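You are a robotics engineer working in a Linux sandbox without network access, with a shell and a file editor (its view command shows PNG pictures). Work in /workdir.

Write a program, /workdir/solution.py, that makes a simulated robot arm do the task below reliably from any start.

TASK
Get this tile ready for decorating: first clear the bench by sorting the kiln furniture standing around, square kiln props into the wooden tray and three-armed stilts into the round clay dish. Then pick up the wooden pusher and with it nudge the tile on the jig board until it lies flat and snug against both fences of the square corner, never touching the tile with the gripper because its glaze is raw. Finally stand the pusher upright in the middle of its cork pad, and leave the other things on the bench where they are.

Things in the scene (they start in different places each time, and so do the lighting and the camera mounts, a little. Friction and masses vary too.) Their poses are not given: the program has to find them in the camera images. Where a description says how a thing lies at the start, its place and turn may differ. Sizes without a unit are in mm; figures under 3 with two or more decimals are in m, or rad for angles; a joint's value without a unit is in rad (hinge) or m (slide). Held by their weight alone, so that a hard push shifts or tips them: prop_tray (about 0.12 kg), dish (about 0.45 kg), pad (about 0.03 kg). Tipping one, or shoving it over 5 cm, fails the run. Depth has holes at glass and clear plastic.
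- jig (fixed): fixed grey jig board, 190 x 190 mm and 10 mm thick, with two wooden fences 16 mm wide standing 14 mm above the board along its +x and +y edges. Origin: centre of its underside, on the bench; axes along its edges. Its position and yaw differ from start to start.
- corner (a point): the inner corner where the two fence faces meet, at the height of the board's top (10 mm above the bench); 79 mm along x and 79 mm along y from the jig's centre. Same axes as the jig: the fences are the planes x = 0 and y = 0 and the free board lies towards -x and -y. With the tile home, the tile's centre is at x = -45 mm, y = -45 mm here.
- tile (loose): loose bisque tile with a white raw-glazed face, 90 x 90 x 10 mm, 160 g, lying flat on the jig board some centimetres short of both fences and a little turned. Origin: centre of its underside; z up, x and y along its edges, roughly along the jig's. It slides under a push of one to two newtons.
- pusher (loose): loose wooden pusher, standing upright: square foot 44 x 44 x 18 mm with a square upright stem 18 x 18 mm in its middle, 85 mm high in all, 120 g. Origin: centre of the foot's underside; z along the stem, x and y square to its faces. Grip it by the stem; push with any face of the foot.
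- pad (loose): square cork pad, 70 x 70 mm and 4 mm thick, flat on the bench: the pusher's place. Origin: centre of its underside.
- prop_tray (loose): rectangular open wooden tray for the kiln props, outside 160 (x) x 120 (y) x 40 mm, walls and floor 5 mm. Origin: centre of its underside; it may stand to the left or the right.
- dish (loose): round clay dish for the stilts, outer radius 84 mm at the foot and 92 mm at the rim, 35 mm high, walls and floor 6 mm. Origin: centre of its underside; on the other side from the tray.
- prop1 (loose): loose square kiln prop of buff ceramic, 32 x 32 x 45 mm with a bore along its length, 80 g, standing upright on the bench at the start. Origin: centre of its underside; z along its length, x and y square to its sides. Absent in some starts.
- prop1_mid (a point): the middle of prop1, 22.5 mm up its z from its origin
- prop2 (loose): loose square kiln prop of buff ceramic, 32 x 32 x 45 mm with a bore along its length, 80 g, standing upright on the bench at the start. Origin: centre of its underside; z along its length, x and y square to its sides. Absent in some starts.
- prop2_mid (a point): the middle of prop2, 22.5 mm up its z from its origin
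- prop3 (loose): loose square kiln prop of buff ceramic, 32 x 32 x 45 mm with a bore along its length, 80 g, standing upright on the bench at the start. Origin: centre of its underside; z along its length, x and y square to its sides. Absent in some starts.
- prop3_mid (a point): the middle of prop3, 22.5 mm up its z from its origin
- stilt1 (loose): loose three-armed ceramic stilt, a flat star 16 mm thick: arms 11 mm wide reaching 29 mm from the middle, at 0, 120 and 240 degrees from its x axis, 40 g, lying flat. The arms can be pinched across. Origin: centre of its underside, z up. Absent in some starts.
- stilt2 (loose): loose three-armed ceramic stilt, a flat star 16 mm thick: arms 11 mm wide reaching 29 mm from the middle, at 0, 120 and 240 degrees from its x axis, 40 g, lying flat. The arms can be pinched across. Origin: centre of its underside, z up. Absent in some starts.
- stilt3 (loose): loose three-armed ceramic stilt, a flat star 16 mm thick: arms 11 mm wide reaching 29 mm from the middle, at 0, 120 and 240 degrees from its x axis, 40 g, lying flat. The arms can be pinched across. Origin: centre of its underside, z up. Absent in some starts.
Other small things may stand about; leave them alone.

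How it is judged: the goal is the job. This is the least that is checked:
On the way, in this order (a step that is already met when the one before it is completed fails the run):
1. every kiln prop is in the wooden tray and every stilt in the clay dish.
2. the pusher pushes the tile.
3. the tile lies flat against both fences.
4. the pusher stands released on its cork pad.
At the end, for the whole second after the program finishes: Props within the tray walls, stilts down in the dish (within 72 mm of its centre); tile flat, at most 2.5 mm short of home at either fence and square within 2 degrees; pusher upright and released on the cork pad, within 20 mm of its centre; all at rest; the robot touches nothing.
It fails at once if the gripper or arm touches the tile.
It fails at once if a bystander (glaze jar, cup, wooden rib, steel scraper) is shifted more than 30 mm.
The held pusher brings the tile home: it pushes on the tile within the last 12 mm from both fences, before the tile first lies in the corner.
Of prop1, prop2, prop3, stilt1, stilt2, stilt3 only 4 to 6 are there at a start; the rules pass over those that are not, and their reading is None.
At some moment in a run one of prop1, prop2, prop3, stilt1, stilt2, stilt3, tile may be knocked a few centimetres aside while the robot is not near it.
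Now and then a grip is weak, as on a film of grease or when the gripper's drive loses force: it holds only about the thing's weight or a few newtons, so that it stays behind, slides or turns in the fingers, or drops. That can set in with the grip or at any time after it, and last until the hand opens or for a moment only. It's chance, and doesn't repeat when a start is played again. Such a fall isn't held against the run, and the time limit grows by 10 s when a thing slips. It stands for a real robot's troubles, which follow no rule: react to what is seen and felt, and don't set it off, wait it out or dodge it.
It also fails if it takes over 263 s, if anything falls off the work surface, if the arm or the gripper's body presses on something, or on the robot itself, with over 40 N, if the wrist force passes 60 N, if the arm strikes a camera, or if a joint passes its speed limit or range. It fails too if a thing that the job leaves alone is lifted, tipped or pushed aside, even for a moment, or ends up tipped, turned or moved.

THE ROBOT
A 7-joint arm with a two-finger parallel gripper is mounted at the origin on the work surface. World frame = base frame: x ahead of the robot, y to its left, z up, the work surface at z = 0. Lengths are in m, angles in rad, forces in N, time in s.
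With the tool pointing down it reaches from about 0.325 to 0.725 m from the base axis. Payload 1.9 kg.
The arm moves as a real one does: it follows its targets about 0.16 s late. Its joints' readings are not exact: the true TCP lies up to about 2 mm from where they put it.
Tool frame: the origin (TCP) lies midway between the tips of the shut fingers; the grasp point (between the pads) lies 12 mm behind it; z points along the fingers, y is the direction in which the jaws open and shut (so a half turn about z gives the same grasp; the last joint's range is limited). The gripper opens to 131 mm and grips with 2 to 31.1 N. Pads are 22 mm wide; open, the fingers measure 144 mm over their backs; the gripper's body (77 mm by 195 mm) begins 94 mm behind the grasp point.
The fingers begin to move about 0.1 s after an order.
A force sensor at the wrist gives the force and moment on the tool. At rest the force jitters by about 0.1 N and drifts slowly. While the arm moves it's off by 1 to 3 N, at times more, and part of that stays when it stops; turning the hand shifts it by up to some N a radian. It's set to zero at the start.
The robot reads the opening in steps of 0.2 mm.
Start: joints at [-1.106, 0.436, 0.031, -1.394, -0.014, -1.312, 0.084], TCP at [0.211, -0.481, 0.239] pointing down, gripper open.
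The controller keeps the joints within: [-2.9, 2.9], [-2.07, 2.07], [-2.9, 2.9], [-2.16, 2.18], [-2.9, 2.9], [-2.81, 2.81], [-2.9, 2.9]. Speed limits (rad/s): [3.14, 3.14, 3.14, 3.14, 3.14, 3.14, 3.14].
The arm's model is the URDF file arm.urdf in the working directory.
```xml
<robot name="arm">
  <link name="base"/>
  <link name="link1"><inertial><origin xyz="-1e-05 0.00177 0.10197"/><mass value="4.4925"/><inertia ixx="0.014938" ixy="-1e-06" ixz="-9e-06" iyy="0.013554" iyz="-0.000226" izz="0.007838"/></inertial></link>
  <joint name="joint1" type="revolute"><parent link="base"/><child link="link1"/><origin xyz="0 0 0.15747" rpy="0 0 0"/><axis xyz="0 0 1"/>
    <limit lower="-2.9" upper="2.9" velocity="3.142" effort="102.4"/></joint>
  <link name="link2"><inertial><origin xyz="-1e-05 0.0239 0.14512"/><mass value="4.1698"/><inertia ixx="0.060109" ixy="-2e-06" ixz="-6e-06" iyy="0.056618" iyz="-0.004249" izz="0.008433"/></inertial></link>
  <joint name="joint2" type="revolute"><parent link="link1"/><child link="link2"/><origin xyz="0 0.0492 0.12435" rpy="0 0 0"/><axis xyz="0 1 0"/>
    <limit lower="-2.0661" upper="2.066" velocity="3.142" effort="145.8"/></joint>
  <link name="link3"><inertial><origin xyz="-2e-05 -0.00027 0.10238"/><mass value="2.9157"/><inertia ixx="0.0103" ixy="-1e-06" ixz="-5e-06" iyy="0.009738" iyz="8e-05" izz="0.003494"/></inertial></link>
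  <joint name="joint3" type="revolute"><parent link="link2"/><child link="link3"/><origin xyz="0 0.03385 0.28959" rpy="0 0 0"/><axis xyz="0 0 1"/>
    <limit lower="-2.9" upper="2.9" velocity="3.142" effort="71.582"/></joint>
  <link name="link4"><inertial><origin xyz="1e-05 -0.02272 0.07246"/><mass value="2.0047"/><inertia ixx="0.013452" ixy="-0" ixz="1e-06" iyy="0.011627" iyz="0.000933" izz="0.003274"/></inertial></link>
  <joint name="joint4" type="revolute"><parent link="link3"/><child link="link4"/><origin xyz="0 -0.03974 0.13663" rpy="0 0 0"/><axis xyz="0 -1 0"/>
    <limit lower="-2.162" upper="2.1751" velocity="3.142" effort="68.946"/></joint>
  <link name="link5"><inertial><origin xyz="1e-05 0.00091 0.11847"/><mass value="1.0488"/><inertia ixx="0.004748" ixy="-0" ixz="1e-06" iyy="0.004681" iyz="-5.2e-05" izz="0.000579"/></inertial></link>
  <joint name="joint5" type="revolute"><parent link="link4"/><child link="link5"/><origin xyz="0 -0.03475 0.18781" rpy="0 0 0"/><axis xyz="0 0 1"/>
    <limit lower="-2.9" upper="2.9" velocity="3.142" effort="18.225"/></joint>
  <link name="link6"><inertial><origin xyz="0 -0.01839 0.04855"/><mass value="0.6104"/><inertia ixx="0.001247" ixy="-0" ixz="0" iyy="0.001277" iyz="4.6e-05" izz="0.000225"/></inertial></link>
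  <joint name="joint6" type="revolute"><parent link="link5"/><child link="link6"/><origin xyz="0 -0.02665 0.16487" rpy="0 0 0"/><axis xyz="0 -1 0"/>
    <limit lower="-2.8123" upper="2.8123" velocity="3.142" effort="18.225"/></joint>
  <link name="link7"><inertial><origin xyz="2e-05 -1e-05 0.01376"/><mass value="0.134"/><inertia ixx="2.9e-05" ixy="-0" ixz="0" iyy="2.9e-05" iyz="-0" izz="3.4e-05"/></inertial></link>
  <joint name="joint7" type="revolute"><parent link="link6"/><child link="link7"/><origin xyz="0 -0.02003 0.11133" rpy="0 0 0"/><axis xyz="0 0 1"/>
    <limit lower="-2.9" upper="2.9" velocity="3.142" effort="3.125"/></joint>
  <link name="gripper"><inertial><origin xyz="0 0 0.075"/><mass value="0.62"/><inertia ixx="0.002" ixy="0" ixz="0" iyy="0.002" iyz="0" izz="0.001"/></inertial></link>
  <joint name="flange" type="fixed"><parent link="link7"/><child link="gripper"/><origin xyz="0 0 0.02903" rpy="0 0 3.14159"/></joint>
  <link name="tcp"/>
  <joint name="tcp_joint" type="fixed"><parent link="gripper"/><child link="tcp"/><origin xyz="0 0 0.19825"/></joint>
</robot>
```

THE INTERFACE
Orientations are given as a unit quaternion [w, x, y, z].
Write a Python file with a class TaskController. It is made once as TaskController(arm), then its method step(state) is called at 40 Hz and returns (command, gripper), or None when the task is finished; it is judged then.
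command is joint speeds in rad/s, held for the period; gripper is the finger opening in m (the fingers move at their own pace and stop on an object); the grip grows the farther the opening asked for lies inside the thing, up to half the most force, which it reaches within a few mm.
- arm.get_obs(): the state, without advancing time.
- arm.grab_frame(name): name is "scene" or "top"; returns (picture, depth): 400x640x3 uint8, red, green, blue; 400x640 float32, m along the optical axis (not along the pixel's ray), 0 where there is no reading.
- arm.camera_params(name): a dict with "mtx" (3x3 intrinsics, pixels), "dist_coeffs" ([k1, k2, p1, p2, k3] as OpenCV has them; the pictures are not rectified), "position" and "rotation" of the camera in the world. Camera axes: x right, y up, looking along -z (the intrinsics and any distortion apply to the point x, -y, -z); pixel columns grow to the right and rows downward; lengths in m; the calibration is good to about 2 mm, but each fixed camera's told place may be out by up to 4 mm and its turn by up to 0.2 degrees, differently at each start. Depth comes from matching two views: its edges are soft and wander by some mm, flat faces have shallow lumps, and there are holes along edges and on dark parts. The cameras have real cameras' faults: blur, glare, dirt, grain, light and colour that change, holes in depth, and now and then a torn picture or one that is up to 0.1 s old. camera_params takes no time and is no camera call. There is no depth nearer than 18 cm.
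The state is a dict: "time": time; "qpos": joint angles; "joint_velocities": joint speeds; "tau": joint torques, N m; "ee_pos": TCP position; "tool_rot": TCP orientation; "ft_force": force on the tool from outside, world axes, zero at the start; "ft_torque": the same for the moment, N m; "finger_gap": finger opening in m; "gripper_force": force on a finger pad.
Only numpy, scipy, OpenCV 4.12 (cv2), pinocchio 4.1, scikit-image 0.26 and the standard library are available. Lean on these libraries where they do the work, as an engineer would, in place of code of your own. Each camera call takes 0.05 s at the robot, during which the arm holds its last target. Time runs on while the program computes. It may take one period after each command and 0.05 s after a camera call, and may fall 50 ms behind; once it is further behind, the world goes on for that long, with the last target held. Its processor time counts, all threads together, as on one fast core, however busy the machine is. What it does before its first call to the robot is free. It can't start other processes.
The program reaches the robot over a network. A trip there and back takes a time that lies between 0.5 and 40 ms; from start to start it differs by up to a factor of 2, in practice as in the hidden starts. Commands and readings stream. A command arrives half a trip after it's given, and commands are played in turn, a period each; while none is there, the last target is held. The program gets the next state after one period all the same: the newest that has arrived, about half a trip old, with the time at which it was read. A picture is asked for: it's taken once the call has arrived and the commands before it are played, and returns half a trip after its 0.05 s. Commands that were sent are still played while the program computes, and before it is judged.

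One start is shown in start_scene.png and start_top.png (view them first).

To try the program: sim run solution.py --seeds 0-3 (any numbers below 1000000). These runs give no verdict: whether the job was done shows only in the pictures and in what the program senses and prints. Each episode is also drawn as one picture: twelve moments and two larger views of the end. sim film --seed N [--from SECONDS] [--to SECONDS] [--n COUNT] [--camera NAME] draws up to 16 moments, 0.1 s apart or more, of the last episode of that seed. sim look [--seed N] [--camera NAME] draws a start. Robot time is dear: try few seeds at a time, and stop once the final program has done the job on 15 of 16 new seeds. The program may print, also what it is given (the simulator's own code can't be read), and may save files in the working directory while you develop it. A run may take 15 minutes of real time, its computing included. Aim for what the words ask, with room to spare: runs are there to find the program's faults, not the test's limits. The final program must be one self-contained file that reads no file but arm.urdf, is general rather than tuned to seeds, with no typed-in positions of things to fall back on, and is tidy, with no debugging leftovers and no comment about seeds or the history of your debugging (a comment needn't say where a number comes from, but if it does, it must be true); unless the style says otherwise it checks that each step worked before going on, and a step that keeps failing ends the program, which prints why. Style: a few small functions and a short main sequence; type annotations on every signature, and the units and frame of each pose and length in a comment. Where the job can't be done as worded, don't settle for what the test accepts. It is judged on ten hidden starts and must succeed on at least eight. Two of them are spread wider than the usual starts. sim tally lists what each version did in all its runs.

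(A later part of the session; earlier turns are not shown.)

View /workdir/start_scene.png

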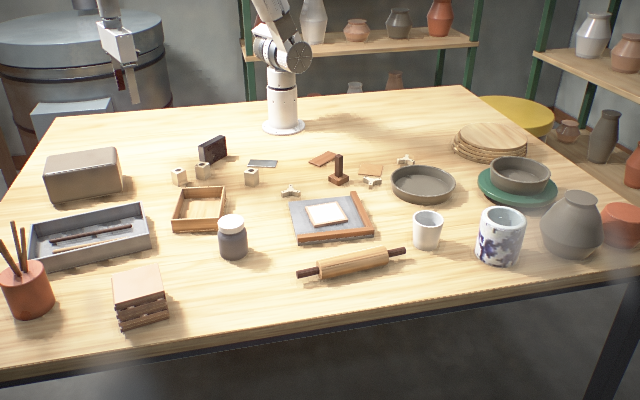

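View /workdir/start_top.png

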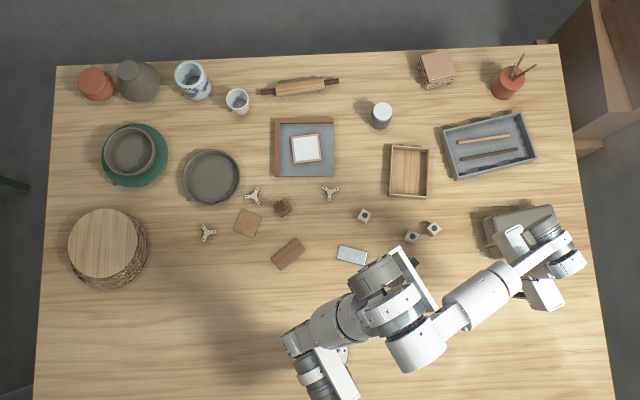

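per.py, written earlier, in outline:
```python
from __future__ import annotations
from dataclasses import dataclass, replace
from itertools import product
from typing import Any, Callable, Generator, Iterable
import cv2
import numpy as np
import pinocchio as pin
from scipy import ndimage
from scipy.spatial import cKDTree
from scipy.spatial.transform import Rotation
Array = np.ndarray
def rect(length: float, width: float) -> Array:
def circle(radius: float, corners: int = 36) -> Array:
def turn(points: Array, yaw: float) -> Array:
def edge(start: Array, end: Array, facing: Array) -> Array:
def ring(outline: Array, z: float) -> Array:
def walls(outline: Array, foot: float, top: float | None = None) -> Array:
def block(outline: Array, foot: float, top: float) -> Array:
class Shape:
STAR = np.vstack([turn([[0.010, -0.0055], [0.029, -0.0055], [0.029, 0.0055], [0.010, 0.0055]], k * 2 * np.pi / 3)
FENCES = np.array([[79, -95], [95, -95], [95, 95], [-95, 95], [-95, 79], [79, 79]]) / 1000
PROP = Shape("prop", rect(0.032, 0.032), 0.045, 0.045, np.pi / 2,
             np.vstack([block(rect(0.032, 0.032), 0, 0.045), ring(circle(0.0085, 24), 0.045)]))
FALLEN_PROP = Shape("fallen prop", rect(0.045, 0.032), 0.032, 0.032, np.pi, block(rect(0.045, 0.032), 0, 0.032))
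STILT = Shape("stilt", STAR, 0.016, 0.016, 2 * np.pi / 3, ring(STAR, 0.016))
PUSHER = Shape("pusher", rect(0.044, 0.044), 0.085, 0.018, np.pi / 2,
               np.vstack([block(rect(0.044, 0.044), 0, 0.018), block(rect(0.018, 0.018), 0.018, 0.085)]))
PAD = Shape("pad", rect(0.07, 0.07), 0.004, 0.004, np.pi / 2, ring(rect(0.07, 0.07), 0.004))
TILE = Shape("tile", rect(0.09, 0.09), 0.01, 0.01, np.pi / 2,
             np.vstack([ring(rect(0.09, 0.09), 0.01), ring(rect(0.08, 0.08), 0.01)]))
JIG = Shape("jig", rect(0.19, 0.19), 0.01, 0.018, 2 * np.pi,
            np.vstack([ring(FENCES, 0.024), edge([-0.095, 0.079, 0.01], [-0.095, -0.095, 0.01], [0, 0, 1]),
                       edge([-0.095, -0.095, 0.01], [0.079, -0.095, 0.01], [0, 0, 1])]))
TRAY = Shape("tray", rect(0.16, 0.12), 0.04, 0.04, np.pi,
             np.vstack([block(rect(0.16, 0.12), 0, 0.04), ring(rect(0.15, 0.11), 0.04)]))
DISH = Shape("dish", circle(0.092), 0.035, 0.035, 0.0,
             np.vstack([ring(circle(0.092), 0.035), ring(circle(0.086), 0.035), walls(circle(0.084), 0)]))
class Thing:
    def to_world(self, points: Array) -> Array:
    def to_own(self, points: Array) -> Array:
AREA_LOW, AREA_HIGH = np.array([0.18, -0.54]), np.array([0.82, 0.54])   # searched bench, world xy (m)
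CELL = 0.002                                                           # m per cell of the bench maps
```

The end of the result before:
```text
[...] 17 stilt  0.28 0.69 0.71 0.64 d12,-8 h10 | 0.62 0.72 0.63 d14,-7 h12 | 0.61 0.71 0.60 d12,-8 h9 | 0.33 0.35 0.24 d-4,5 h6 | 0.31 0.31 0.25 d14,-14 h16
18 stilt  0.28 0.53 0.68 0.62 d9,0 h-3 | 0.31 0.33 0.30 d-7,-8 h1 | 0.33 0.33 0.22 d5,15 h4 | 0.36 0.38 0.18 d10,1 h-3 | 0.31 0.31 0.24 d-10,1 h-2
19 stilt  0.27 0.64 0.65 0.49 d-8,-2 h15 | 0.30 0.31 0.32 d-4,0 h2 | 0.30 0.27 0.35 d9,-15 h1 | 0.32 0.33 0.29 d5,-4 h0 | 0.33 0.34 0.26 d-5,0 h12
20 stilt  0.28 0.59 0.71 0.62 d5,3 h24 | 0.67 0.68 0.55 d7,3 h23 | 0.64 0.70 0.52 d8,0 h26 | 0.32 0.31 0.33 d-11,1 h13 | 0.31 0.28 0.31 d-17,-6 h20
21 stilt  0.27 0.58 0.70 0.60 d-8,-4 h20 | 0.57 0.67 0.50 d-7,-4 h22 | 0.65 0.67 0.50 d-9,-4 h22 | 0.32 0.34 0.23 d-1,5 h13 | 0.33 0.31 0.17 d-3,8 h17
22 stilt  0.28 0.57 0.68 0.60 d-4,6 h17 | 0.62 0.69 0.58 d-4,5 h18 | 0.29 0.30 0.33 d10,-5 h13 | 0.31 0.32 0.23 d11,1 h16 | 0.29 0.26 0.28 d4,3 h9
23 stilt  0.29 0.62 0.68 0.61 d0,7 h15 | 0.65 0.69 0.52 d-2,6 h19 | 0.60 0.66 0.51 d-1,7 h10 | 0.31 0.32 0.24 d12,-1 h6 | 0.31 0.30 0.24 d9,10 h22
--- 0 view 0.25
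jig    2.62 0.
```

```bash
cd /workdir; cat > t2.py <<'E'
from per import *
import pickle,sys
d=pickle.load(open(f'data/s6.pkl','rb'))
T,S=View(d['top_p'],d['top']),View(d['scene_p'],d['scene'])
I=[]
for V in (T,S):
    p=V.plan(.004);f=edge_field(p)
    hsv=np.dstack([(np.arctan2(f[...,1],f[...,0])/np.pi*90)%180,np.full(f.shape[:2],255),np.linalg.norm(f,axis=2)*255]).astype('u1')
    ch=[cv2.cvtColor(cv2.normalize(p[...,k],None,0,255,cv2.NORM_MINMAX).astype('u1'),cv2.COLOR_GRAY2BGR) for k in range(3)]
    I.append(np.vstack([x[::-1,::-1] for x in ch+[cv2.cvtColor(hsv,cv2.COLOR_HSV2BGR)]]))
cv2.imwrite('m.png',cv2.resize(np.hstack(I),None,fx=1.5,fy=1.5))
for V in T,S:
  for sh in PAD,TRAY: print([(c.xy.round(3),round(c.score,2)) for c in candidates(V,sh,0,8)])
E
python t2.py
```

View /workdir/m.png

```text
[(array([ 0.602, -0.196]), np.float32(0.4)), (array([ 0.656, -0.082]), np.float32(0.39)), (array([ 0.578, -0.02 ]), np.float32(0.37)), (array([0.33 , 0.358]), np.float32(0.35)), (array([0.66 , 0.064]), np.float32(0.35)), (array([ 0.312, -0.106]), np.float32(0.34)), (array([ 0.322, -0.09 ]), np.float32(0.34)), (array([0.622, 0.43 ]), np.float32(0.33))]
[(array([ 0.61 , -0.048]), np.float32(0.43)), (array([ 0.648, -0.068]), np.float32(0.42)), (array([ 0.564, -0.27 ]), np.float32(0.42)), (array([ 0.648, -0.084]), np.float32(0.4)), (array([ 0.63 , -0.048]), np.float32(0.38)), (array([ 0.588, -0.494]), np.float32(0.37)), (array([ 0.608, -0.08 ]), np.float32(0.33)), (array([ 0.646, -0.102]), np.float32(0.33))]
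[(array([ 0.416, -0.114]), np.float32(0.58)), (array([ 0.476, -0.494]), np.float32(0.52)), (array([ 0.636, -0.458]), np.float32(0.48)), (array([ 0.686, -0.228]), np.float32(0.4)), (array([ 0.632, -0.076]), np.float32(0.39)), (array([ 0.722, -0.134]), np.float32(0.37)), (array([0.676, 0.27 ]), np.float32(0.37)), (array([ 0.774, -0.292]), np.float32(0.37))]
[(array([ 0.574, -0.272]), np.float32(0.47)), (array([ 0.662, -0.052]), np.float32(0.43)), (array([ 0.582, -0.494]), np.float32(0.41)), (array([ 0.626, -0.26 ]), np.float32(0.37)), (array([ 0.644, -0.052]), np.float32(0.36)), (array([ 0.648, -0.072]), np.float32(0.32)), (array([ 0.646, -0.48 ]), np.float32(0.32)), (array([ 0.68 , -0.074]), np.float32(0.32))]
```

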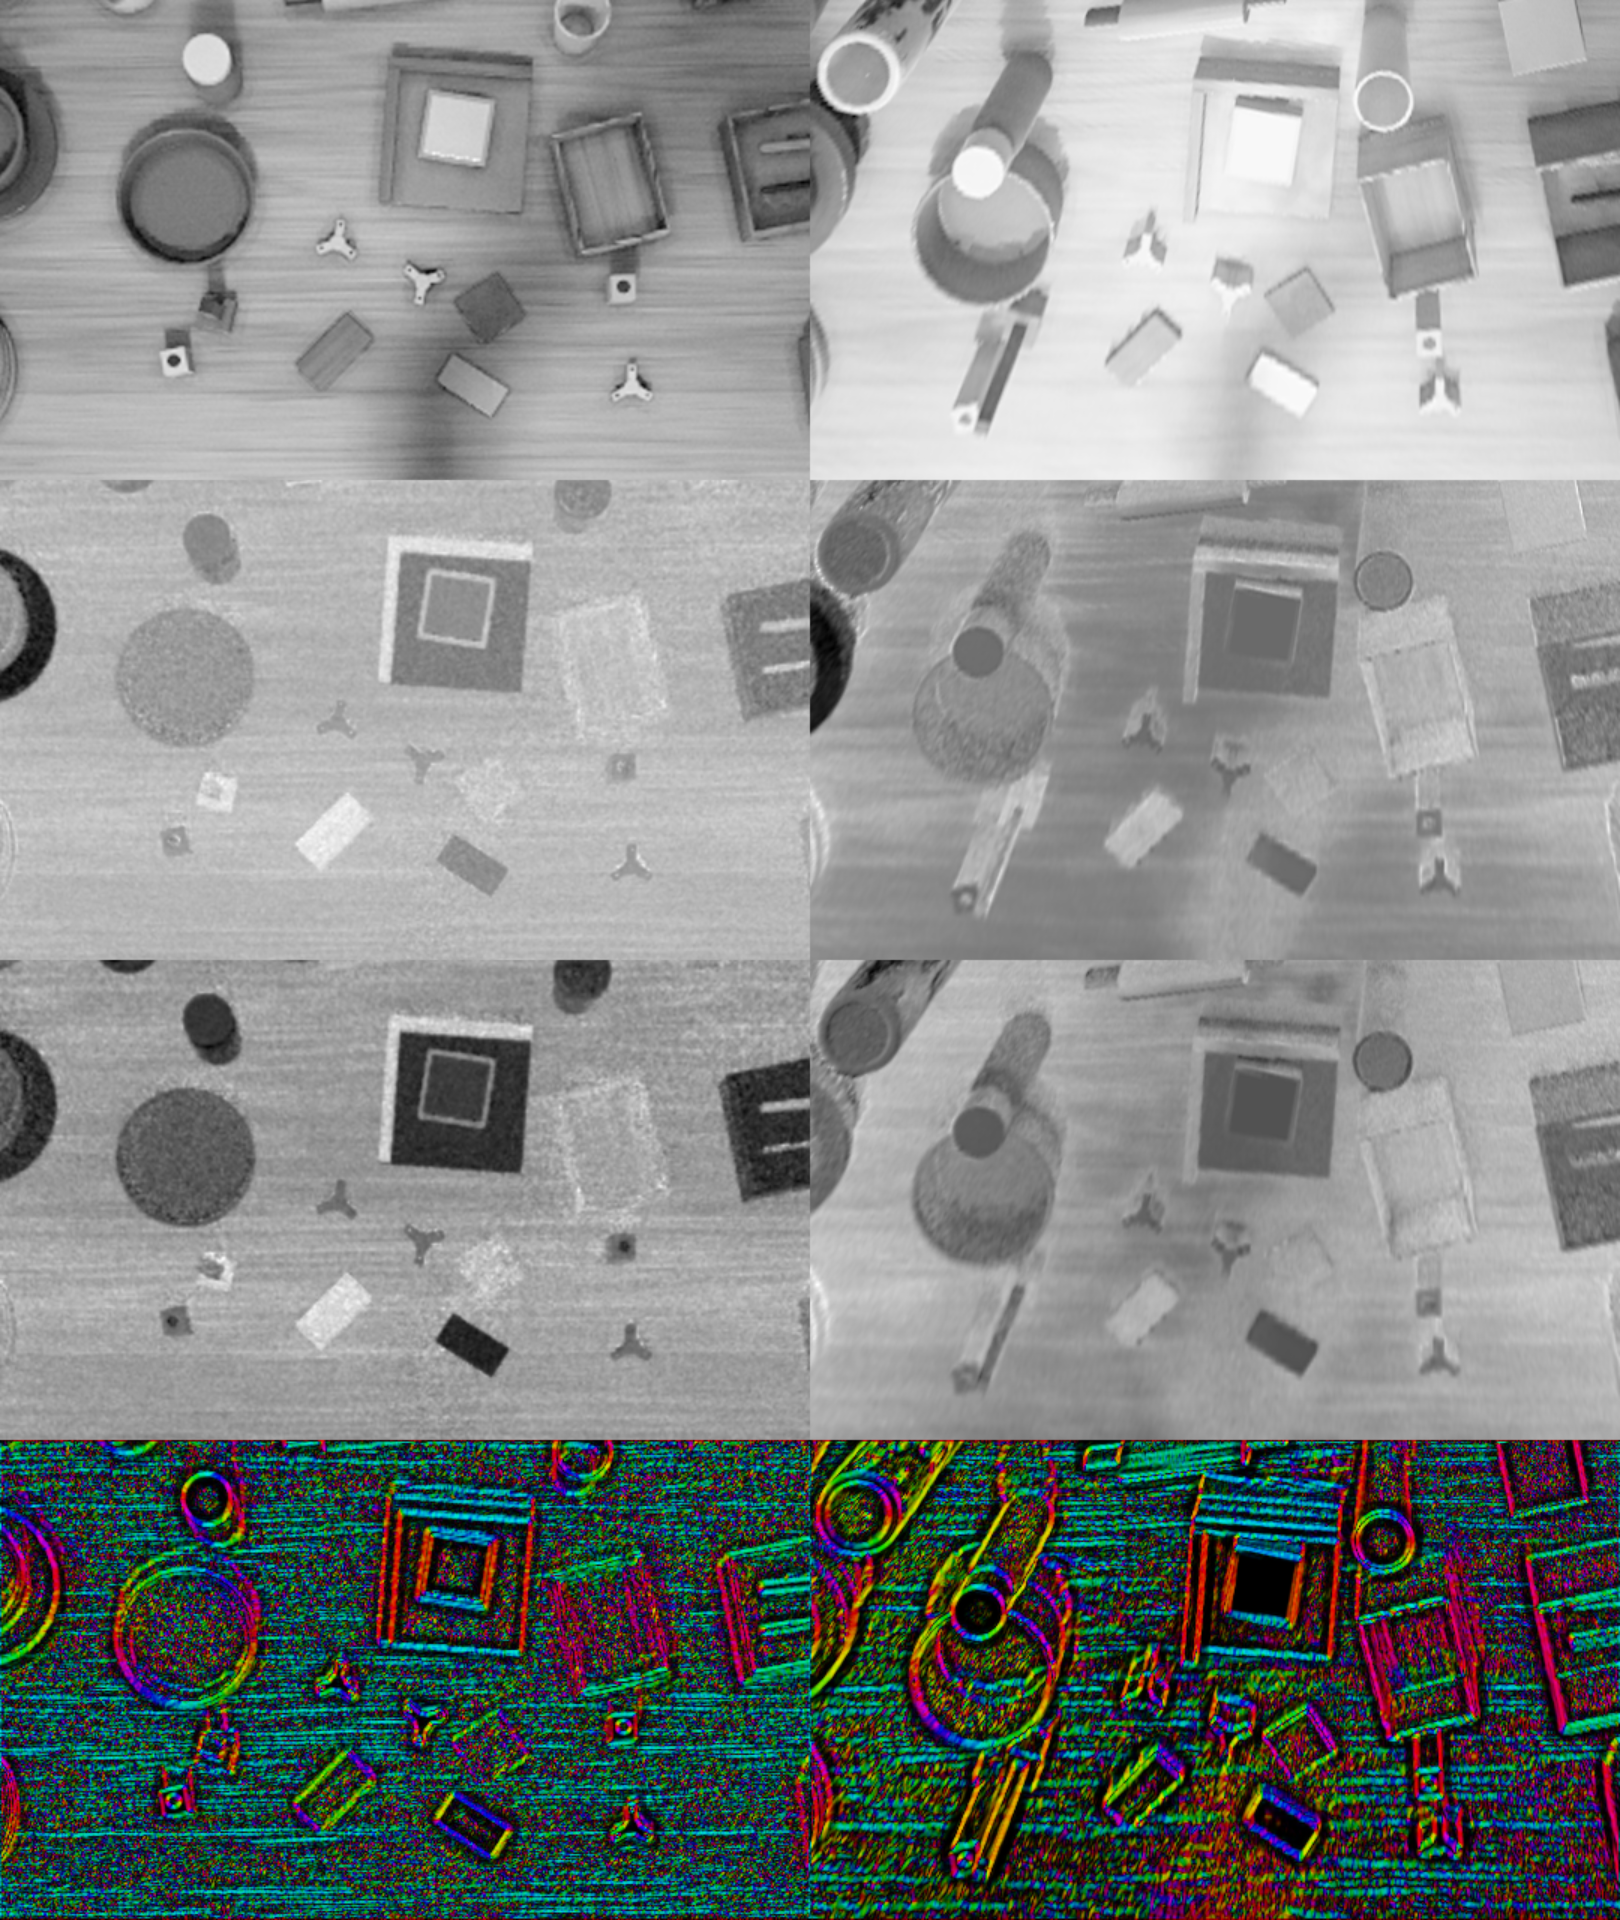

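```bash
cd /workdir; cat > mot.py <<'E'
# ---------------------------------------------------------------- arm
PERIOD = 0.025          # s per command
JOINT_SPEED = 2.4       # rad/s, the most that is ever commanded
Command = tuple[Array, float]
Motion = Generator[Command, None, Any]


class StepFailed(Exception):
    """A step did not work; the message says how."""


def bearing(point: Array) -> float:
    """Direction (rad) of a world point from the base axis."""
    return float(np.arctan2(point[1], point[0]))


def nearest_turn(yaw: float, reference: float, period: float) -> float:
    """The angle equal to yaw, up to whole periods, that lies nearest the reference; all in rad."""
    return reference + (yaw - reference + period / 2) % period - period / 2


def pointing_down(yaw: float) -> Array:
    """Tool rotation in the world frame with the fingers down and the tool's x axis at yaw (rad)."""
    return Rotation.from_euler("xz", [np.pi, yaw]).as_matrix()


def progress(duration: float, ramp: float) -> Array:
    """Share of a move done after each period: smooth ramps of ramp (s) round a cruise of about duration (s)."""
    speed = np.convolve(np.ones(max(1, round(duration / PERIOD))), np.hanning(round(ramp / PERIOD) + 2)[1:-1])
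    return np.cumsum(speed) / speed.sum()


class Robot:
    """Moves of the downward-pointing tool. Positions are TCP positions in the world frame (m), yaws in rad."""

    def __init__(self, arm: Any) -> None:
        self.model = pin.buildModelFromUrdf("arm.urdf")
        self.data = self.model.createData()
        self.tcp = self.model.getFrameId("tcp")
        self.arm = arm
        self.state = arm.get_obs()
        self.q = np.array(self.state["qpos"])          # the joints' target, as commanded so far
        self.position = np.array(self.state["ee_pos"])
        self.yaw = bearing(Rotation.from_quat(self.state["tool_rot"], scalar_first=True).apply([1, 0, 0]))
        self.opening = float(self.state["finger_gap"])
        self.forces = [np.zeros(3)]

    def update(self, state: dict[str, Any]) -> None:
        self.state = state
        self.forces = self.forces[-3:] + [np.array(state["ft_force"])]

    @property
    def force(self) -> Array:
        """Wrist force, world axes (N), averaged over the last few readings."""
        return np.mean(self.forces, 0)

    def solve(self, position: Array, yaw: float) -> Array:
        """Joint angles (rad) for a tool pose, next to the present ones, with the elbow kept upright."""
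        q, rotation = self.q.copy(), pointing_down(yaw)
        for _ in range(3):
            jacobian = pin.computeFrameJacobian(self.model, self.data, q, self.tcp, pin.LOCAL_WORLD_ALIGNED)
            pose = pin.updateFramePlacement(self.model, self.data, self.tcp)
            error = np.r_[position - pose.translation, pin.log3(rotation @ pose.rotation.T), -0.02 * q[2]]
            task = np.vstack([jacobian, np.eye(7)[2]])
            q += np.linalg.solve(task.T @ task + 1e-5 * np.eye(7), task.T @ error)
            q = np.clip(q, self.model.lowerPositionLimit + 0.03, self.model.upperPositionLimit - 0.03)
        return q

    def command(self, position: Array, yaw: float) -> Command:
        """The command that takes the target to this tool pose in one period."""
        speeds = (self.solve(position, yaw) - self.q) / PERIOD
        speeds /= max(1.0, abs(speeds).max() / JOINT_SPEED)
        self.q, self.position, self.yaw = self.q + speeds * PERIOD, np.array(position), yaw
        return speeds, self.opening

    def wait(self, seconds: float) -> Motion:
        for _ in range(round(seconds / PERIOD)):
            yield self.command(self.position, self.yaw)

    def line(self, goal: Array, speed: float, yaw: float | None = None, stop: Callable[[], bool] = lambda: False) -> Motion:
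        start, turned = self.position, 0.0 if yaw is None else yaw - self.yaw
        start_yaw=self.yaw
        for s in progress(max(np.linalg.norm(goal - start) / speed, abs(turned) / 1.5), 0.3):
            if stop():
                return True
            yield self.command(start + s * (goal - start), start_yaw + s * turned)
        return False
E
cat > exp.py <<'E'
class TaskController:
    def __init__(s, arm):
        s.r=Robot(arm); s.g=s.run(); s.log=[]
    def run(s):
        import pickle
        r=s.r;A=np.array;d={'log':s.log,'p':r.arm.camera_params('scene')}
        yield from r.wait(1)
        yield from r.line(A([.66,-.1,.25]),.3,-.15)
        r.opening=.04
        yield from r.wait(1)
        d['a']=[r.arm.grab_frame('scene')[0] for _ in range(3)]
        yield from r.line(A([.66,-.1,.25]),.3,-.15+1.57)
        yield from r.wait(.6)
        d['b']=[r.arm.grab_frame('scene')[0] for _ in range(3)]
        yield from r.line(A([.36,-.38,.2]),.3,-.8)
        yield from r.line(A([.36,-.38,.02]),.2)
        for o in (.04,.0):
            r.opening=o
            yield from r.wait(.6)
            f=r.force
            yield from r.line(A([.36,-.38,-.01]),.02,stop=lambda:r.force[2]-f[2]>5)
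            yield from r.wait(.3)
            yield from r.line(A([.36,-.38,.02]),.1)
        yield from r.wait(.6)
        yield from r.line(A([.40,-.38,.02]),.015)
        yield from r.wait(.6)
        pickle.dump(d,open('data/exp.pkl','wb'))
    def step(s, st):
        s.r.update(st); s.log.append((st,s.r.position))
        return next(s.g,None)
E
cat per.py mot.py exp.py > e1.py; sim run e1.py --seeds 2; python - <<'E'
import pickle,numpy as np,cv2
np.set_printoptions(precision=1,suppress=True,linewidth=170)
d=pickle.load(open('data/exp.pkl','rb'))
for s,p in d['log'][::4]: print(round(s['time'],2),p*1e3,(s['ee_pos']-p)*1e3,s['ft_force'],round(s['finger_gap'],4))
print(d['p'])
cv2.imwrite('m.png',cv2.resize(np.hstack([np.mean(d[k],0).astype('u1')[:200,220:400,::-1] for k in 'ab']),None,fx=5,fy=5,interpolation=cv2.INTER_CUBIC))
E
```

View /workdir/m.png

```text
seed 2: ran (21.13 s)
  peaks (forces smoothed over 0.04 s; joint_speed as a share of its limit): {'wrist_N': 17.11, 'joint_speed': 0.48}
seed 2 drawn, picture: /workdir/pics/film_27_2.png
1 run
0.0 [ 210.4 -477.6  231.4] [0. 0. 0.] [0. 0. 0.] 0.1313
0.1 [ 210.4 -477.6  231.4] [ 0.2 -0.7 -0.2] [ 0.5 -0.6 -0.7] 0.1313
0.2 [ 210.4 -477.6  231.4] [-0.1 -1.1  2.4] [-0.4  0.5  0.1] 0.1313
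0.3 [ 210.4 -477.6  231.4] [-0.3 -2.3  4.8] [-0.2 -0.1 -0.1] 0.1313
0.4 [ 210.4 -477.6  231.4] [-0.2 -2.2  5.2] [-0.   0.  -0.2] 0.1313
0.5 [ 210.4 -477.6  231.4] [-0.  -2.6  5.9] [-0.  -0.1 -0. ] 0.1313
0.6 [ 210.4 -477.6  231.4] [ 0.1 -2.9  6.5] [-0.1  0.  -0.1] 0.1313
0.7 [ 210.4 -477.6  231.4] [ 0.2 -3.   6.9] [0.3 0.2 0.1] 0.1313
0.8 [ 210.4 -477.6  231.4] [ 0.2 -3.2  7.2] [-0.1 -0.   0.2] 0.1313
0.9 [ 210.4 -477.6  231.4] [ 0.3 -3.2  7.4] [ 0.  -0.   0.2] 0.1313
1.0 [ 210.4 -477.6  231.4] [ 0.3 -3.3  7.6] [-0.1  0.1  0.2] 0.1313
1.1 [ 212.5 -475.8  231.5] [-1.9 -5.1  7.3] [ 0.1 -0.1  0.1] 0.1313
1.2 [ 225.7 -464.7  232.1] [-14.3 -15.7   6.7] [-1.1 -0.7  0.2] 0.1313
1.3 [ 247.8 -446.2  233. ] [-28.6 -27.1   5.2] [-0.8 -2.4 -0.7] 0.1313
1.4 [ 270.9 -426.8  233.9] [-31.9 -31.    5.3] [ 1.1 -1.9 -1.9] 0.1313
1.5 [ 293.9 -407.4  234.9] [-32.5 -32.    5.6] [ 0.8 -1.  -1.2] 0.1313
1.6 [ 317.  -388.1  235.8] [-32.1 -32.    5.7] [ 0.4  1.4 -0.6] 0.1313
1.7 [ 340.1 -368.7  236.8] [-31.9 -32.    5.8] [ 0.5 -0.6 -1. ] 0.1313
1.8 [ 363.1 -349.3  237.7] [-31.6 -31.8   5.6] [-0.2  0.5 -0.4] 0.1313
1.9 [ 386.2 -330.   238.7] [-31.8 -31.3   5.8] [-0.8 -0.5  2.4] 0.1313
2.0 [ 409.2 -310.6  239.6] [-31.6 -31.3   6.2] [-1.9  1.7 -0.4] 0.1313
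2.1 [ 432.3 -291.2  240.6] [-31.6 -31.1   6.1] [ 0.8  0.7 -0.8] 0.1313
2.2 [ 455.4 -271.9  241.6] [-31.5 -31.    6.2] [-0.2  2.1 -1.1] 0.1313
2.3 [ 478.4 -252.5  242.5] [-31.5 -30.9   6.1] [1.6 0.5 0. ] 0.1313
2.4 [ 501.5 -233.1  243.5] [-31.4 -30.7   6.1] [-1.9  1.3  0.3] 0.1313
2.5 [ 524.5 -213.8  244.4] [-31.4 -30.5   6.1] [-0.   0.3  0. ] 0.1313
2.6 [ 547.6 -194.4  245.4] [-31.4 -30.3   6. ] [0.4 1.  0.4] 0.1313
2.7 [ 570.6 -175.   246.3] [-31.3 -30.1   6. ] [-0.8  0.4 -0.5] 0.1313
2.8 [ 593.7 -155.7  247.3] [-31.3 -29.9   5.9] [-1.   0.5 -2.2] 0.1313
2.9 [ 616.8 -136.3  248.2] [-31.3 -29.8   5.8] [-1.5  2.4 -0.5] 0.1313
3.0 [ 639.5 -117.2  249.2] [-31.  -29.3   5.8] [0.4 0.3 0.5] 0.1313
3.1 [ 655.8 -103.5  249.8] [-24.4 -23.5   5.8] [ 0.5  1.8 -0.5] 0.1313
3.2 [ 659.9 -100.   250. ] [-9.6 -9.4  4.7] [0.  1.1 0.6] 0.1313
3.3 [ 660. -100.  250.] [-0.8 -0.8  3.5] [0.7 0.9 0. ] 0.1313
3.4 [ 660. -100.  250.] [1.3 0.1 5.1] [0.1 1.1 0.1] 0.1225
3.5 [ 660. -100.  250.] [ 1.8 -1.   7.5] [-0.2  0.9  0.6] 0.1027
3.6 [ 660. -100.  250.] [ 1.8 -0.8  7.3] [-0.1  1.1  0.2] 0.0815
3.7 [ 660. -100.  250.] [ 1.9 -1.1  7.9] [-0.1  0.8  0.3] 0.06
3.8 [ 660. -100.  250.] [ 2.  -1.2  8.2] [-0.   1.1  0.3] 0.0432
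3.9 [ 660. -100.  250.] [ 2.  -1.3  8.3] [-0.2  1.1  0.2] 0.0405
4.0 [ 660. -100.  250.] [ 2.  -1.4  8.5] [-0.   1.2  0.2] 0.04
4.1 [ 660. -100.  250.] [ 2.  -1.4  8.5] [-0.1  0.9  0.1] 0.04
4.2 [ 660. -100.  250.] [ 2.  -1.5  8.5] [-0.2  1.   0.2] 0.04
4.46 [ 660. -100.  250.] [ 2.  -1.5  8.6] [-0.2  1.1  0.3] 0.04
4.56 [ 660. -100.  250.] [ 2.  -1.5  8.6] [0.1 1.2 0.1] 0.04
4.66 [ 660. -100.  250.] [ 2.  -1.5  8.6] [-0.1  1.2  0.7] 0.04
4.76 [ 660. -100.  250.] [ 2.  -1.5  8.6] [0.4 1.5 0.4] 0.04
4.86 [ 660. -100.  250.] [ 2.  -1.5  8.6] [ 0.5  1.4 -0.8] 0.04
4.96 [ 660. -100.  250.] [ 2.  -1.5  8.6] [-1.3  1.3 -0.8] 0.04
5.06 [ 660. -100.  250.] [ 2.  -1.5  8.6] [-1.   1.3 -0.6] 0.04
5.16 [ 660. -100.  250.] [ 2.  -1.5  8.6] [-1.3  1.  -0.2] 0.04
5.26 [ 660. -100.  250.] [ 2.  -1.5  8.6] [-0.3  2.   0.7] 0.04
5.36 [ 660. -100.  250.] [ 2.  -1.5  8.6] [-1.1  2.3 -0.6] 0.04
5.46 [ 660. -100.  250.] [ 2.  -1.5  8.6] [-1.8  1.2 -0.2] 0.04
5.56 [ 660. -100.  250.] [ 2.  -1.5  8.6] [-2.8  2.6  0.3] 0.04
5.66 [ 660. -100.  250.] [ 2.  -1.5  8.6] [-2.   1.5 -0.8] 0.04
5.76 [ 660. -100.  250.] [ 2.  -1.5  8.6] [-1.2  1.   0.3] 0.04
5.86 [ 660. -100.  250.] [ 2.  -1.5  8.6] [-2.   1.   0.1] 0.04
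5.96 [ 660. -100.  250.] [ 2.  -1.5  8.6] [-2.   1.7 -0. ] 0.04
6.06 [ 660. -100.  250.] [ 2.  -1.5  8.6] [-1.9  1.4  0.2] 0.04
6.16 [ 660. -100.  250.] [ 2.  -1.5  8.6] [-1.8  1.7  0.1] 0.04
6.26 [ 660. -100.  250.] [ 2.  -1.5  8.6] [-1.6  1.5  0.1] 0.04
6.51 [ 659.7 -100.2  250. ] [ 2.2 -1.3  8.6] [-1.8  1.6  0.1] 0.04
6.61 [ 653.8 -105.8  249. ] [8.1 4.3 9.7] [-1.6  1.4 -0.3] 0.04
6.71 [ 637.1 -121.4  246.2] [21.5 17.5 10.9] [ 0.4  2.8 -0.9] 0.04
6.81 [ 616.8 -140.3  242.8] [29.8 25.  12. ] [1.8 3.5 1.4] 0.04
6.91 [ 596.4 -159.3  239.4] [32.3 25.6 14.1] [-2.2  2.   2.5] 0.04
7.01 [ 576.1 -178.3  236. ] [32.8 25.7 14.9] [-0.   1.9 -0.1] 0.04
7.11 [ 555.8 -197.3  232.6] [32.9 25.4 15.1] [0.5 2.3 1.7] 0.04
7.21 [ 535.4 -216.3  229.2] [32.9 25.3 15.1] [0.3 2.3 0.6] 0.04
7.31 [ 515.1 -235.3  225.8] [32.9 25.1 15.2] [-0.7  1.4  0.7] 0.04
7.41 [ 494.7 -254.2  222.5] [32.9 24.9 15.2] [-0.7  0.  -0.8] 0.04
7.51 [ 474.4 -273.2  219.1] [32.8 24.8 15.2] [ 1.6  1.4 -0.9] 0.04
7.61 [ 454.1 -292.2  215.7] [32.8 24.6 15.2] [0.6 0.6 2.7] 0.04
7.71 [ 433.7 -311.2  212.3] [32.7 24.5 15.1] [-0.4  0.5 -0.7] 0.04
7.81 [ 413.4 -330.2  208.9] [32.6 24.3 15.1] [-1.9  0.1  1.2] 0.04
7.91 [ 393.1 -349.2  205.5] [32.6 24.1 15.1] [-2.1 -0.4  1. ] 0.04
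8.01 [ 373.5 -367.4  202.3] [31.6 23.2 15. ] [-0.5  1.2  1.9] 0.04
8.11 [ 361.9 -378.2  200.3] [23.  15.2 13.6] [2.1 0.5 3. ] 0.04
8.21 [ 360. -380.  200.] [ 8.5  2.3 11.3] [-1.7 -0.7 -0.2] 0.04
8.31 [ 360.  -380.   198.1] [ 2.3 -3.3 12.2] [-0.3  0.6 -0.3] 0.04
8.41 [ 360.  -380.   186.7] [ 2.  -4.3 22.4] [0.4 0.3 0.7] 0.04
8.51 [ 360.  -380.   167.5] [ 2.8 -4.2 33.2] [0.2 0.  0.7] 0.04
8.61 [ 360.  -380.   147.5] [ 2.7 -3.8 36.2] [ 0.4  0.1 -1.3] 0.04
8.71 [ 360.  -380.   127.5] [ 2.8 -3.8 36.9] [ 0.9  0.1 -1. ] 0.04
8.81 [ 360.  -380.   107.5] [ 3. -4. 37.] [ 0.  -0.3  0.4] 0.04
8.91 [ 360.  -380.    87.5] [ 3.3 -4.2 36.9] [-0.8  0.4  0.7] 0.04
9.01 [ 360.  -380.    67.5] [ 3.5 -4.4 36.8] [-1.4  0.8  0.5] 0.04
9.11 [ 360.  -380.    47.5] [ 3.8 -4.6 36.7] [-0.2 -0.4  0.2] 0.04
9.21 [ 360.  -380.    29.4] [ 4.1 -4.8 34.7] [ 1.3  0.4 -1.7] 0.04
9.31 [ 360.  -380.    20.8] [ 4.  -4.6 24. ] [ 0.7  0.1 -0. ] 0.04
9.41 [ 360. -380.   20.] [ 3.6 -3.9 11.5] [ 0.2  1.1 -0.2] 0.04
9.51 [ 360. -380.   20.] [ 3.9 -4.6  7.8] [-0.1 -0.2 -0.2] 0.04
9.61 [ 360. -380.   20.] [ 4.4 -5.2  7.6] [0.1 0.3 0.2] 0.04
9.71 [ 360. -380.   20.] [ 4.3 -5.2  7.4] [0.2 0.1 0.2] 0.04
9.81 [ 360. -380.   20.] [ 4.1 -5.1  7.1] [ 0.1  0.3 -0. ] 0.04
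9.91 [ 360. -380.   20.] [ 4.  -5.   6.9] [0.  0.2 0.2] 0.04
10.01 [ 360. -380.   20.] [ 3.9 -4.9  6.8] [-0.   0.4  0.2] 0.04
10.11 [ 360.  -380.    19.6] [ 3.8 -4.9  7. ] [ 0.1  0.3 -0. ] 0.04
10.21 [ 360.  -380.    18.2] [ 3.8 -5.   8.2] [-0.   0.2  0.1] 0.04
10.31 [ 360.  -380.    16.2] [ 3.7 -5.1  9.2] [0.3 0.2 0.1] 0.04
10.41 [ 360.  -380.    14.2] [ 3.7 -5.   9.4] [-0.1  0.2  0.2] 0.04
10.51 [ 360.  -380.    12.2] [ 3.6 -5.   9.4] [0.1 0.4 0.2] 0.04
10.61 [ 360.  -380.    10.2] [ 3.6 -5.   9.4] [ 0.3  0.1 -0.1] 0.04
10.71 [ 360.  -380.     8.2] [ 3.7 -5.   9.4] [0.6 0.9 0.2] 0.04
10.81 [ 360.  -380.     6.2] [ 3.7 -5.   9.4] [0.1 0.4 0.2] 0.04
10.91 [ 360.  -380.     4.2] [ 3.7 -5.1  9.4] [0.1 0.  0.4] 0.04
11.01 [ 360.  -380.     2.2] [ 3.8 -5.1  9.4] [0.2 0.1 0.4] 0.04
11.11 [ 360.  -380.     0.3] [ 3.8 -5.1  9.4] [-0.5  0.5  0.5] 0.04
11.21 [ 360.  -380.    -1.8] [ 3.8 -5.1  9.4] [0.3 0.1 0.5] 0.04
11.31 [ 360.  -380.    -3.8] [ 3.8 -5.1  9.4] [-0.1  0.2  0.5] 0.04
11.41 [ 360.  -380.    -5.7] [ 3.8 -5.2  9.4] [0.2 0.2 0.6] 0.04
11.51 [ 360.  -380.    -7.7] [ 3.8 -5.2  9.4] [0.1 0.4 0.2] 0.04
11.61 [ 360.  -380.    -9.4] [ 3.9 -5.2  9.7] [-0.5  1.7  4.7] 0.04
11.71 [ 360.  -380.    -9.8] [ 3.9 -5.2 10. ] [-1.3  3.6 12.7] 0.04
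11.81 [ 360.  -380.    -9.8] [ 3.9 -5.2 10. ] [-1.8  4.4 15.8] 0.04
11.91 [ 360.  -380.    -9.8] [ 3.9 -5.2 10. ] [-2.   4.9 16.2] 0.04
12.01 [ 360.  -380.    -9.7] [ 3.9 -5.3  9.8] [-2.   4.7 16.3] 0.04
12.11 [ 360.  -380.    -6.8] [ 3.9 -5.3  6.9] [-2.1  4.8 16.2] 0.04
12.21 [ 360.  -380.     1.4] [ 3.9 -5.2 -1.1] [-0.5  2.2  7.6] 0.04
12.31 [ 360.  -380.    11.2] [ 2.3 -3.9 -8.6] [ 0.3  0.7 -0.6] 0.04
12.41 [ 360.  -380.    18.2] [ 3.  -4.8 -5.8] [0.2 0.8 0.8] 0.04
12.51 [ 360. -380.   20.] [ 3.6 -5.4  1.4] [ 0.6 -0.7  0.5] 0.04
12.61 [ 360. -380.   20.] [ 3.7 -5.4  5.5] [ 0.1 -0.2  0.1] 0.04
12.71 [ 360. -380.   20.] [ 3.2 -5.   6.1] [0.1 0.1 0.3] 0.0312
12.81 [ 360. -380.   20.] [ 3.2 -4.9  6.1] [0.  0.4 0.2] 0.0115
12.91 [ 360. -380.   20.] [ 3.3 -4.9  6.2] [ 0.1  0.3 -0. ] 0.0015
13.01 [ 360. -380.   20.] [ 3.4 -4.9  6.4] [ 0.1  0.4 -0. ] 0.0005
13.11 [ 360. -380.   20.] [ 3.4 -5.   6.4] [0.2 0.2 0.1] 0.0005
13.21 [ 360.  -380.    19.9] [ 3.5 -5.   6.6] [ 0.1  0.2 -0. ] 0.0005
13.31 [ 360.  -380.    19.1] [ 3.5 -5.   7.5] [ 0.   0.3 -0. ] 0.0005
13.41 [ 360.  -380.    17.3] [ 3.6 -5.1  9.3] [-0.1  0.3 -0.1] 0.0005
13.51 [ 360.  -380.    15.3] [ 4.2 -5.6 10.4] [0.2 0.5 0.3] 0.0005
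13.61 [ 360.  -380.    13.3] [ 4.1 -5.5 10.2] [-0.1 -0.2  0.1] 0.0005
13.71 [ 360.  -380.    11.3] [ 3.8 -5.3  9.8] [-0.1  0.1  0. ] 0.0005
13.81 [ 360.  -380.     9.3] [ 3.8 -5.2  9.6] [0.1 0.2 0.3] 0.0005
13.91 [ 360.  -380.     7.3] [ 3.7 -5.2  9.5] [0.1 0.4 0.4] 0.0005
14.01 [ 360.  -380.     5.3] [ 3.7 -5.2  9.5] [-0.3 -0.   0.2] 0.0005
14.11 [ 360.  -380.     3.3] [ 3.7 -5.1  9.5] [0.8 0.2 0.3] 0.0005
14.21 [ 360.  -380.     1.3] [ 3.7 -5.2  9.4] [-0.1  0.3  0.1] 0.0005
14.31 [ 360.  -380.    -0.7] [ 3.7 -5.2  9.4] [ 0.5  0.7 -0.2] 0.0005
14.41 [ 360.  -380.    -2.7] [ 3.8 -5.2  9.4] [0.3 0.1 0.2] 0.0005
14.51 [ 360.  -380.    -4.7] [ 3.8 -5.2  9.4] [ 0.1  0.2 -0.1] 0.0005
14.61 [ 360.  -380.    -6.7] [ 3.8 -5.2  9.4] [0.2 0.6 0.2] 0.0005
14.71 [ 360.  -380.    -8.7] [ 3.8 -5.2  9.3] [0.4 0.6 0.1] 0.0005
14.81 [ 360.  -380.    -9.8] [ 3.8 -5.3 10. ] [-1.1  2.8 10.5] 0.0005
14.91 [ 360.  -380.    -9.8] [ 3.8 -5.3  9.9] [-1.9  4.2 15.2] 0.0005
15.01 [ 360.  -380.    -9.8] [ 3.8 -5.3  9.9] [-2.1  4.6 16.1] 0.0005
15.11 [ 360.  -380.    -9.8] [ 3.9 -5.3  9.9] [-2.3  4.8 16.2] 0.0005
15.21 [ 360.  -380.    -8.9] [ 3.8 -5.2  9. ] [-2.1  4.8 16.4] 0.0005
15.31 [ 360.  -380.    -3.2] [ 3.8 -5.3  3.3] [-2.   4.3 15.2] 0.0005
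15.41 [ 360.  -380.     6.3] [ 3.8 -5.1 -5.8] [ 0.6 -0.3 -0. ] 0.0005
15.51 [ 360.  -380.    15.3] [ 2.6 -3.6 -8.4] [-0.9  1.1  0. ] 0.0005
15.61 [ 360.  -380.    19.6] [ 3.7 -5.1 -2.2] [-0.1 -0.2  1. ] 0.0005
15.71 [ 360. -380.   20.] [ 4.1 -5.3  4. ] [0.4 0.4 0.7] 0.0005
15.81 [ 360. -380.   20.] [ 3.7 -5.   5.9] [0.1 0.6 0.2] 0.0005
15.91 [ 360. -380.   20.] [ 3.5 -4.7  6.1] [0.2 0.7 0.1] 0.0005
16.01 [ 360. -380.   20.] [ 3.5 -4.7  6.2] [0.1 0.3 0.1] 0.0005
16.11 [ 360. -380.   20.] [ 3.5 -4.8  6.3] [-0.2  0.4  0.2] 0.0005
16.21 [ 360. -380.   20.] [ 3.6 -4.8  6.4] [0.2 0.4 0. ] 0.0005
16.31 [ 360. -380.   20.] [ 3.6 -4.9  6.5] [0.1 0.4 0.3] 0.0005
16.41 [ 360.3 -380.    20. ] [ 3.4 -4.8  6.5] [0.2 0.4 0.1] 0.0005
16.51 [ 361.3 -380.    20. ] [ 2.4 -5.   6.6] [0.2 0.3 0.1] 0.0005
16.61 [ 362.8 -380.    20. ] [ 1.6 -5.4  7.1] [-0.1  0.5 -0.1] 0.0005
16.71 [ 364.3 -380.    20. ] [ 1.6 -5.5  7.4] [-0.2  0.2 -0.1] 0.0005
16.81 [ 365.8 -380.    20. ] [ 1.5 -5.2  7. ] [0.  0.1 0. ] 0.0005
16.91 [ 367.3 -380.    20. ] [ 1.5 -5.   6.8] [ 0.2 -0.1  0.9] 0.0005
17.01 [ 368.8 -380.    20. ] [ 1.5 -5.   6.7] [ 0.4  0.3 -0.1] 0.0005
17.11 [ 370.3 -380.    20. ] [ 1.5 -4.9  6.7] [ 0.   0.7 -0.1] 0.0005
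17.21 [ 371.8 -380.    20. ] [ 1.5 -4.9  6.6] [-0.4  0.6 -0.2] 0.0005
17.31 [ 373.3 -380.    20. ] [ 1.5 -4.9  6.6] [0.1 0.4 0.3] 0.0005
17.41 [ 374.8 -380.    20. ] [ 1.5 -4.8  6.7] [-0.1  0.7  0. ] 0.0005
17.51 [ 376.3 -380.    20. ] [ 1.5 -4.8  6.7] [ 0.1  0.2 -0.3] 0.0005
17.61 [ 377.8 -380.    20. ] [ 1.5 -4.8  6.7] [0.3 0.2 0.5] 0.0005
17.71 [ 379.3 -380.    20. ] [ 1.5 -4.8  6.7] [ 0.1 -0.2 -0.2] 0.0005
17.81 [ 380.7 -380.    20. ] [ 1.5 -4.8  6.7] [0.1 0.5 0.2] 0.0005
17.91 [ 382.2 -380.    20. ] [ 1.5 -4.8  6.7] [-0.2  0.1  0.4] 0.0005
18.01 [ 383.7 -380.    20. ] [ 1.5 -4.8  6.7] [-0.2  0.1  0.3] 0.0005
18.11 [ 385.2 -380.    20. ] [ 1.5 -4.8  6.7] [0.1 0.6 0.1] 0.0005
18.21 [ 386.7 -380.    20. ] [ 1.5 -4.8  6.7] [0.3 0.2 0.1] 0.0005
18.31 [ 388.2 -380.    20. ] [ 1.5 -4.8  6.8] [0.4 0.6 0.4] 0.0005
18.41 [ 389.7 -380.    20. ] [ 1.5 -4.8  6.8] [0.1 0.5 0.2] 0.0005
18.51 [ 391.2 -380.    20. ] [ 1.5 -4.8  6.8] [ 0.3  0.8 -0.4] 0.0005
18.61 [ 392.7 -380.    20. ] [ 1.6 -4.7  6.8] [-0.2  0.2 -0.1] 0.0005
18.71 [ 394.2 -380.    20. ] [ 1.5 -4.8  6.8] [0.1 0.5 0.3] 0.0005
18.81 [ 395.7 -380.    20. ] [ 1.5 -4.8  6.8] [0.2 0.5 0.3] 0.0005
18.91 [ 397.2 -380.    20. ] [ 1.5 -4.8  6.8] [ 0.3  0.4 -0.2] 0.0005
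19.01 [ 398.7 -380.    20. ] [ 1.5 -4.8  6.9] [-0.   0.5 -0.3] 0.0005
19.11 [ 399.7 -380.    20. ] [ 2.  -4.8  6.9] [0.3 0.3 0.2] 0.0005
19.21 [ 400. -380.   20.] [ 3.  -4.7  6.9] [-0.1  0.5  0.2] 0.0005
19.31 [ 400. -380.   20.] [ 3.5 -4.7  6.9] [0.1 0.4 0.1] 0.0005
19.41 [ 400. -380.   20.] [ 3.7 -4.8  6.9] [ 0.   0.4 -0.1] 0.0005
19.51 [ 400. -380.   20.] [ 3.7 -4.8  6.9] [0.1 0.4 0.1] 0.0005
19.61 [ 400. -380.   20.] [ 3.7 -4.8  6.9] [0.  0.4 0. ] 0.0005
19.71 [ 400. -380.   20.] [ 3.7 -4.8  7. ] [0.  0.3 0.1] 0.0005
19.81 [ 400. -380.   20.] [ 3.7 -4.8  7. ] [-0.   0.5 -0. ] 0.0005
{'mtx': array([[489.6,   0. , 316.4],
       [  0. , 489.6, 177.2],
       [  0. ,   0. ,   1. ]]), 'dist_coeffs': array([0., 0., 0., 0., 0.]), 'position': array([ 1.6, -0.2,  0.7]), 'rotation': array([0.7, 0.4, 0.3, 0.5])}
```

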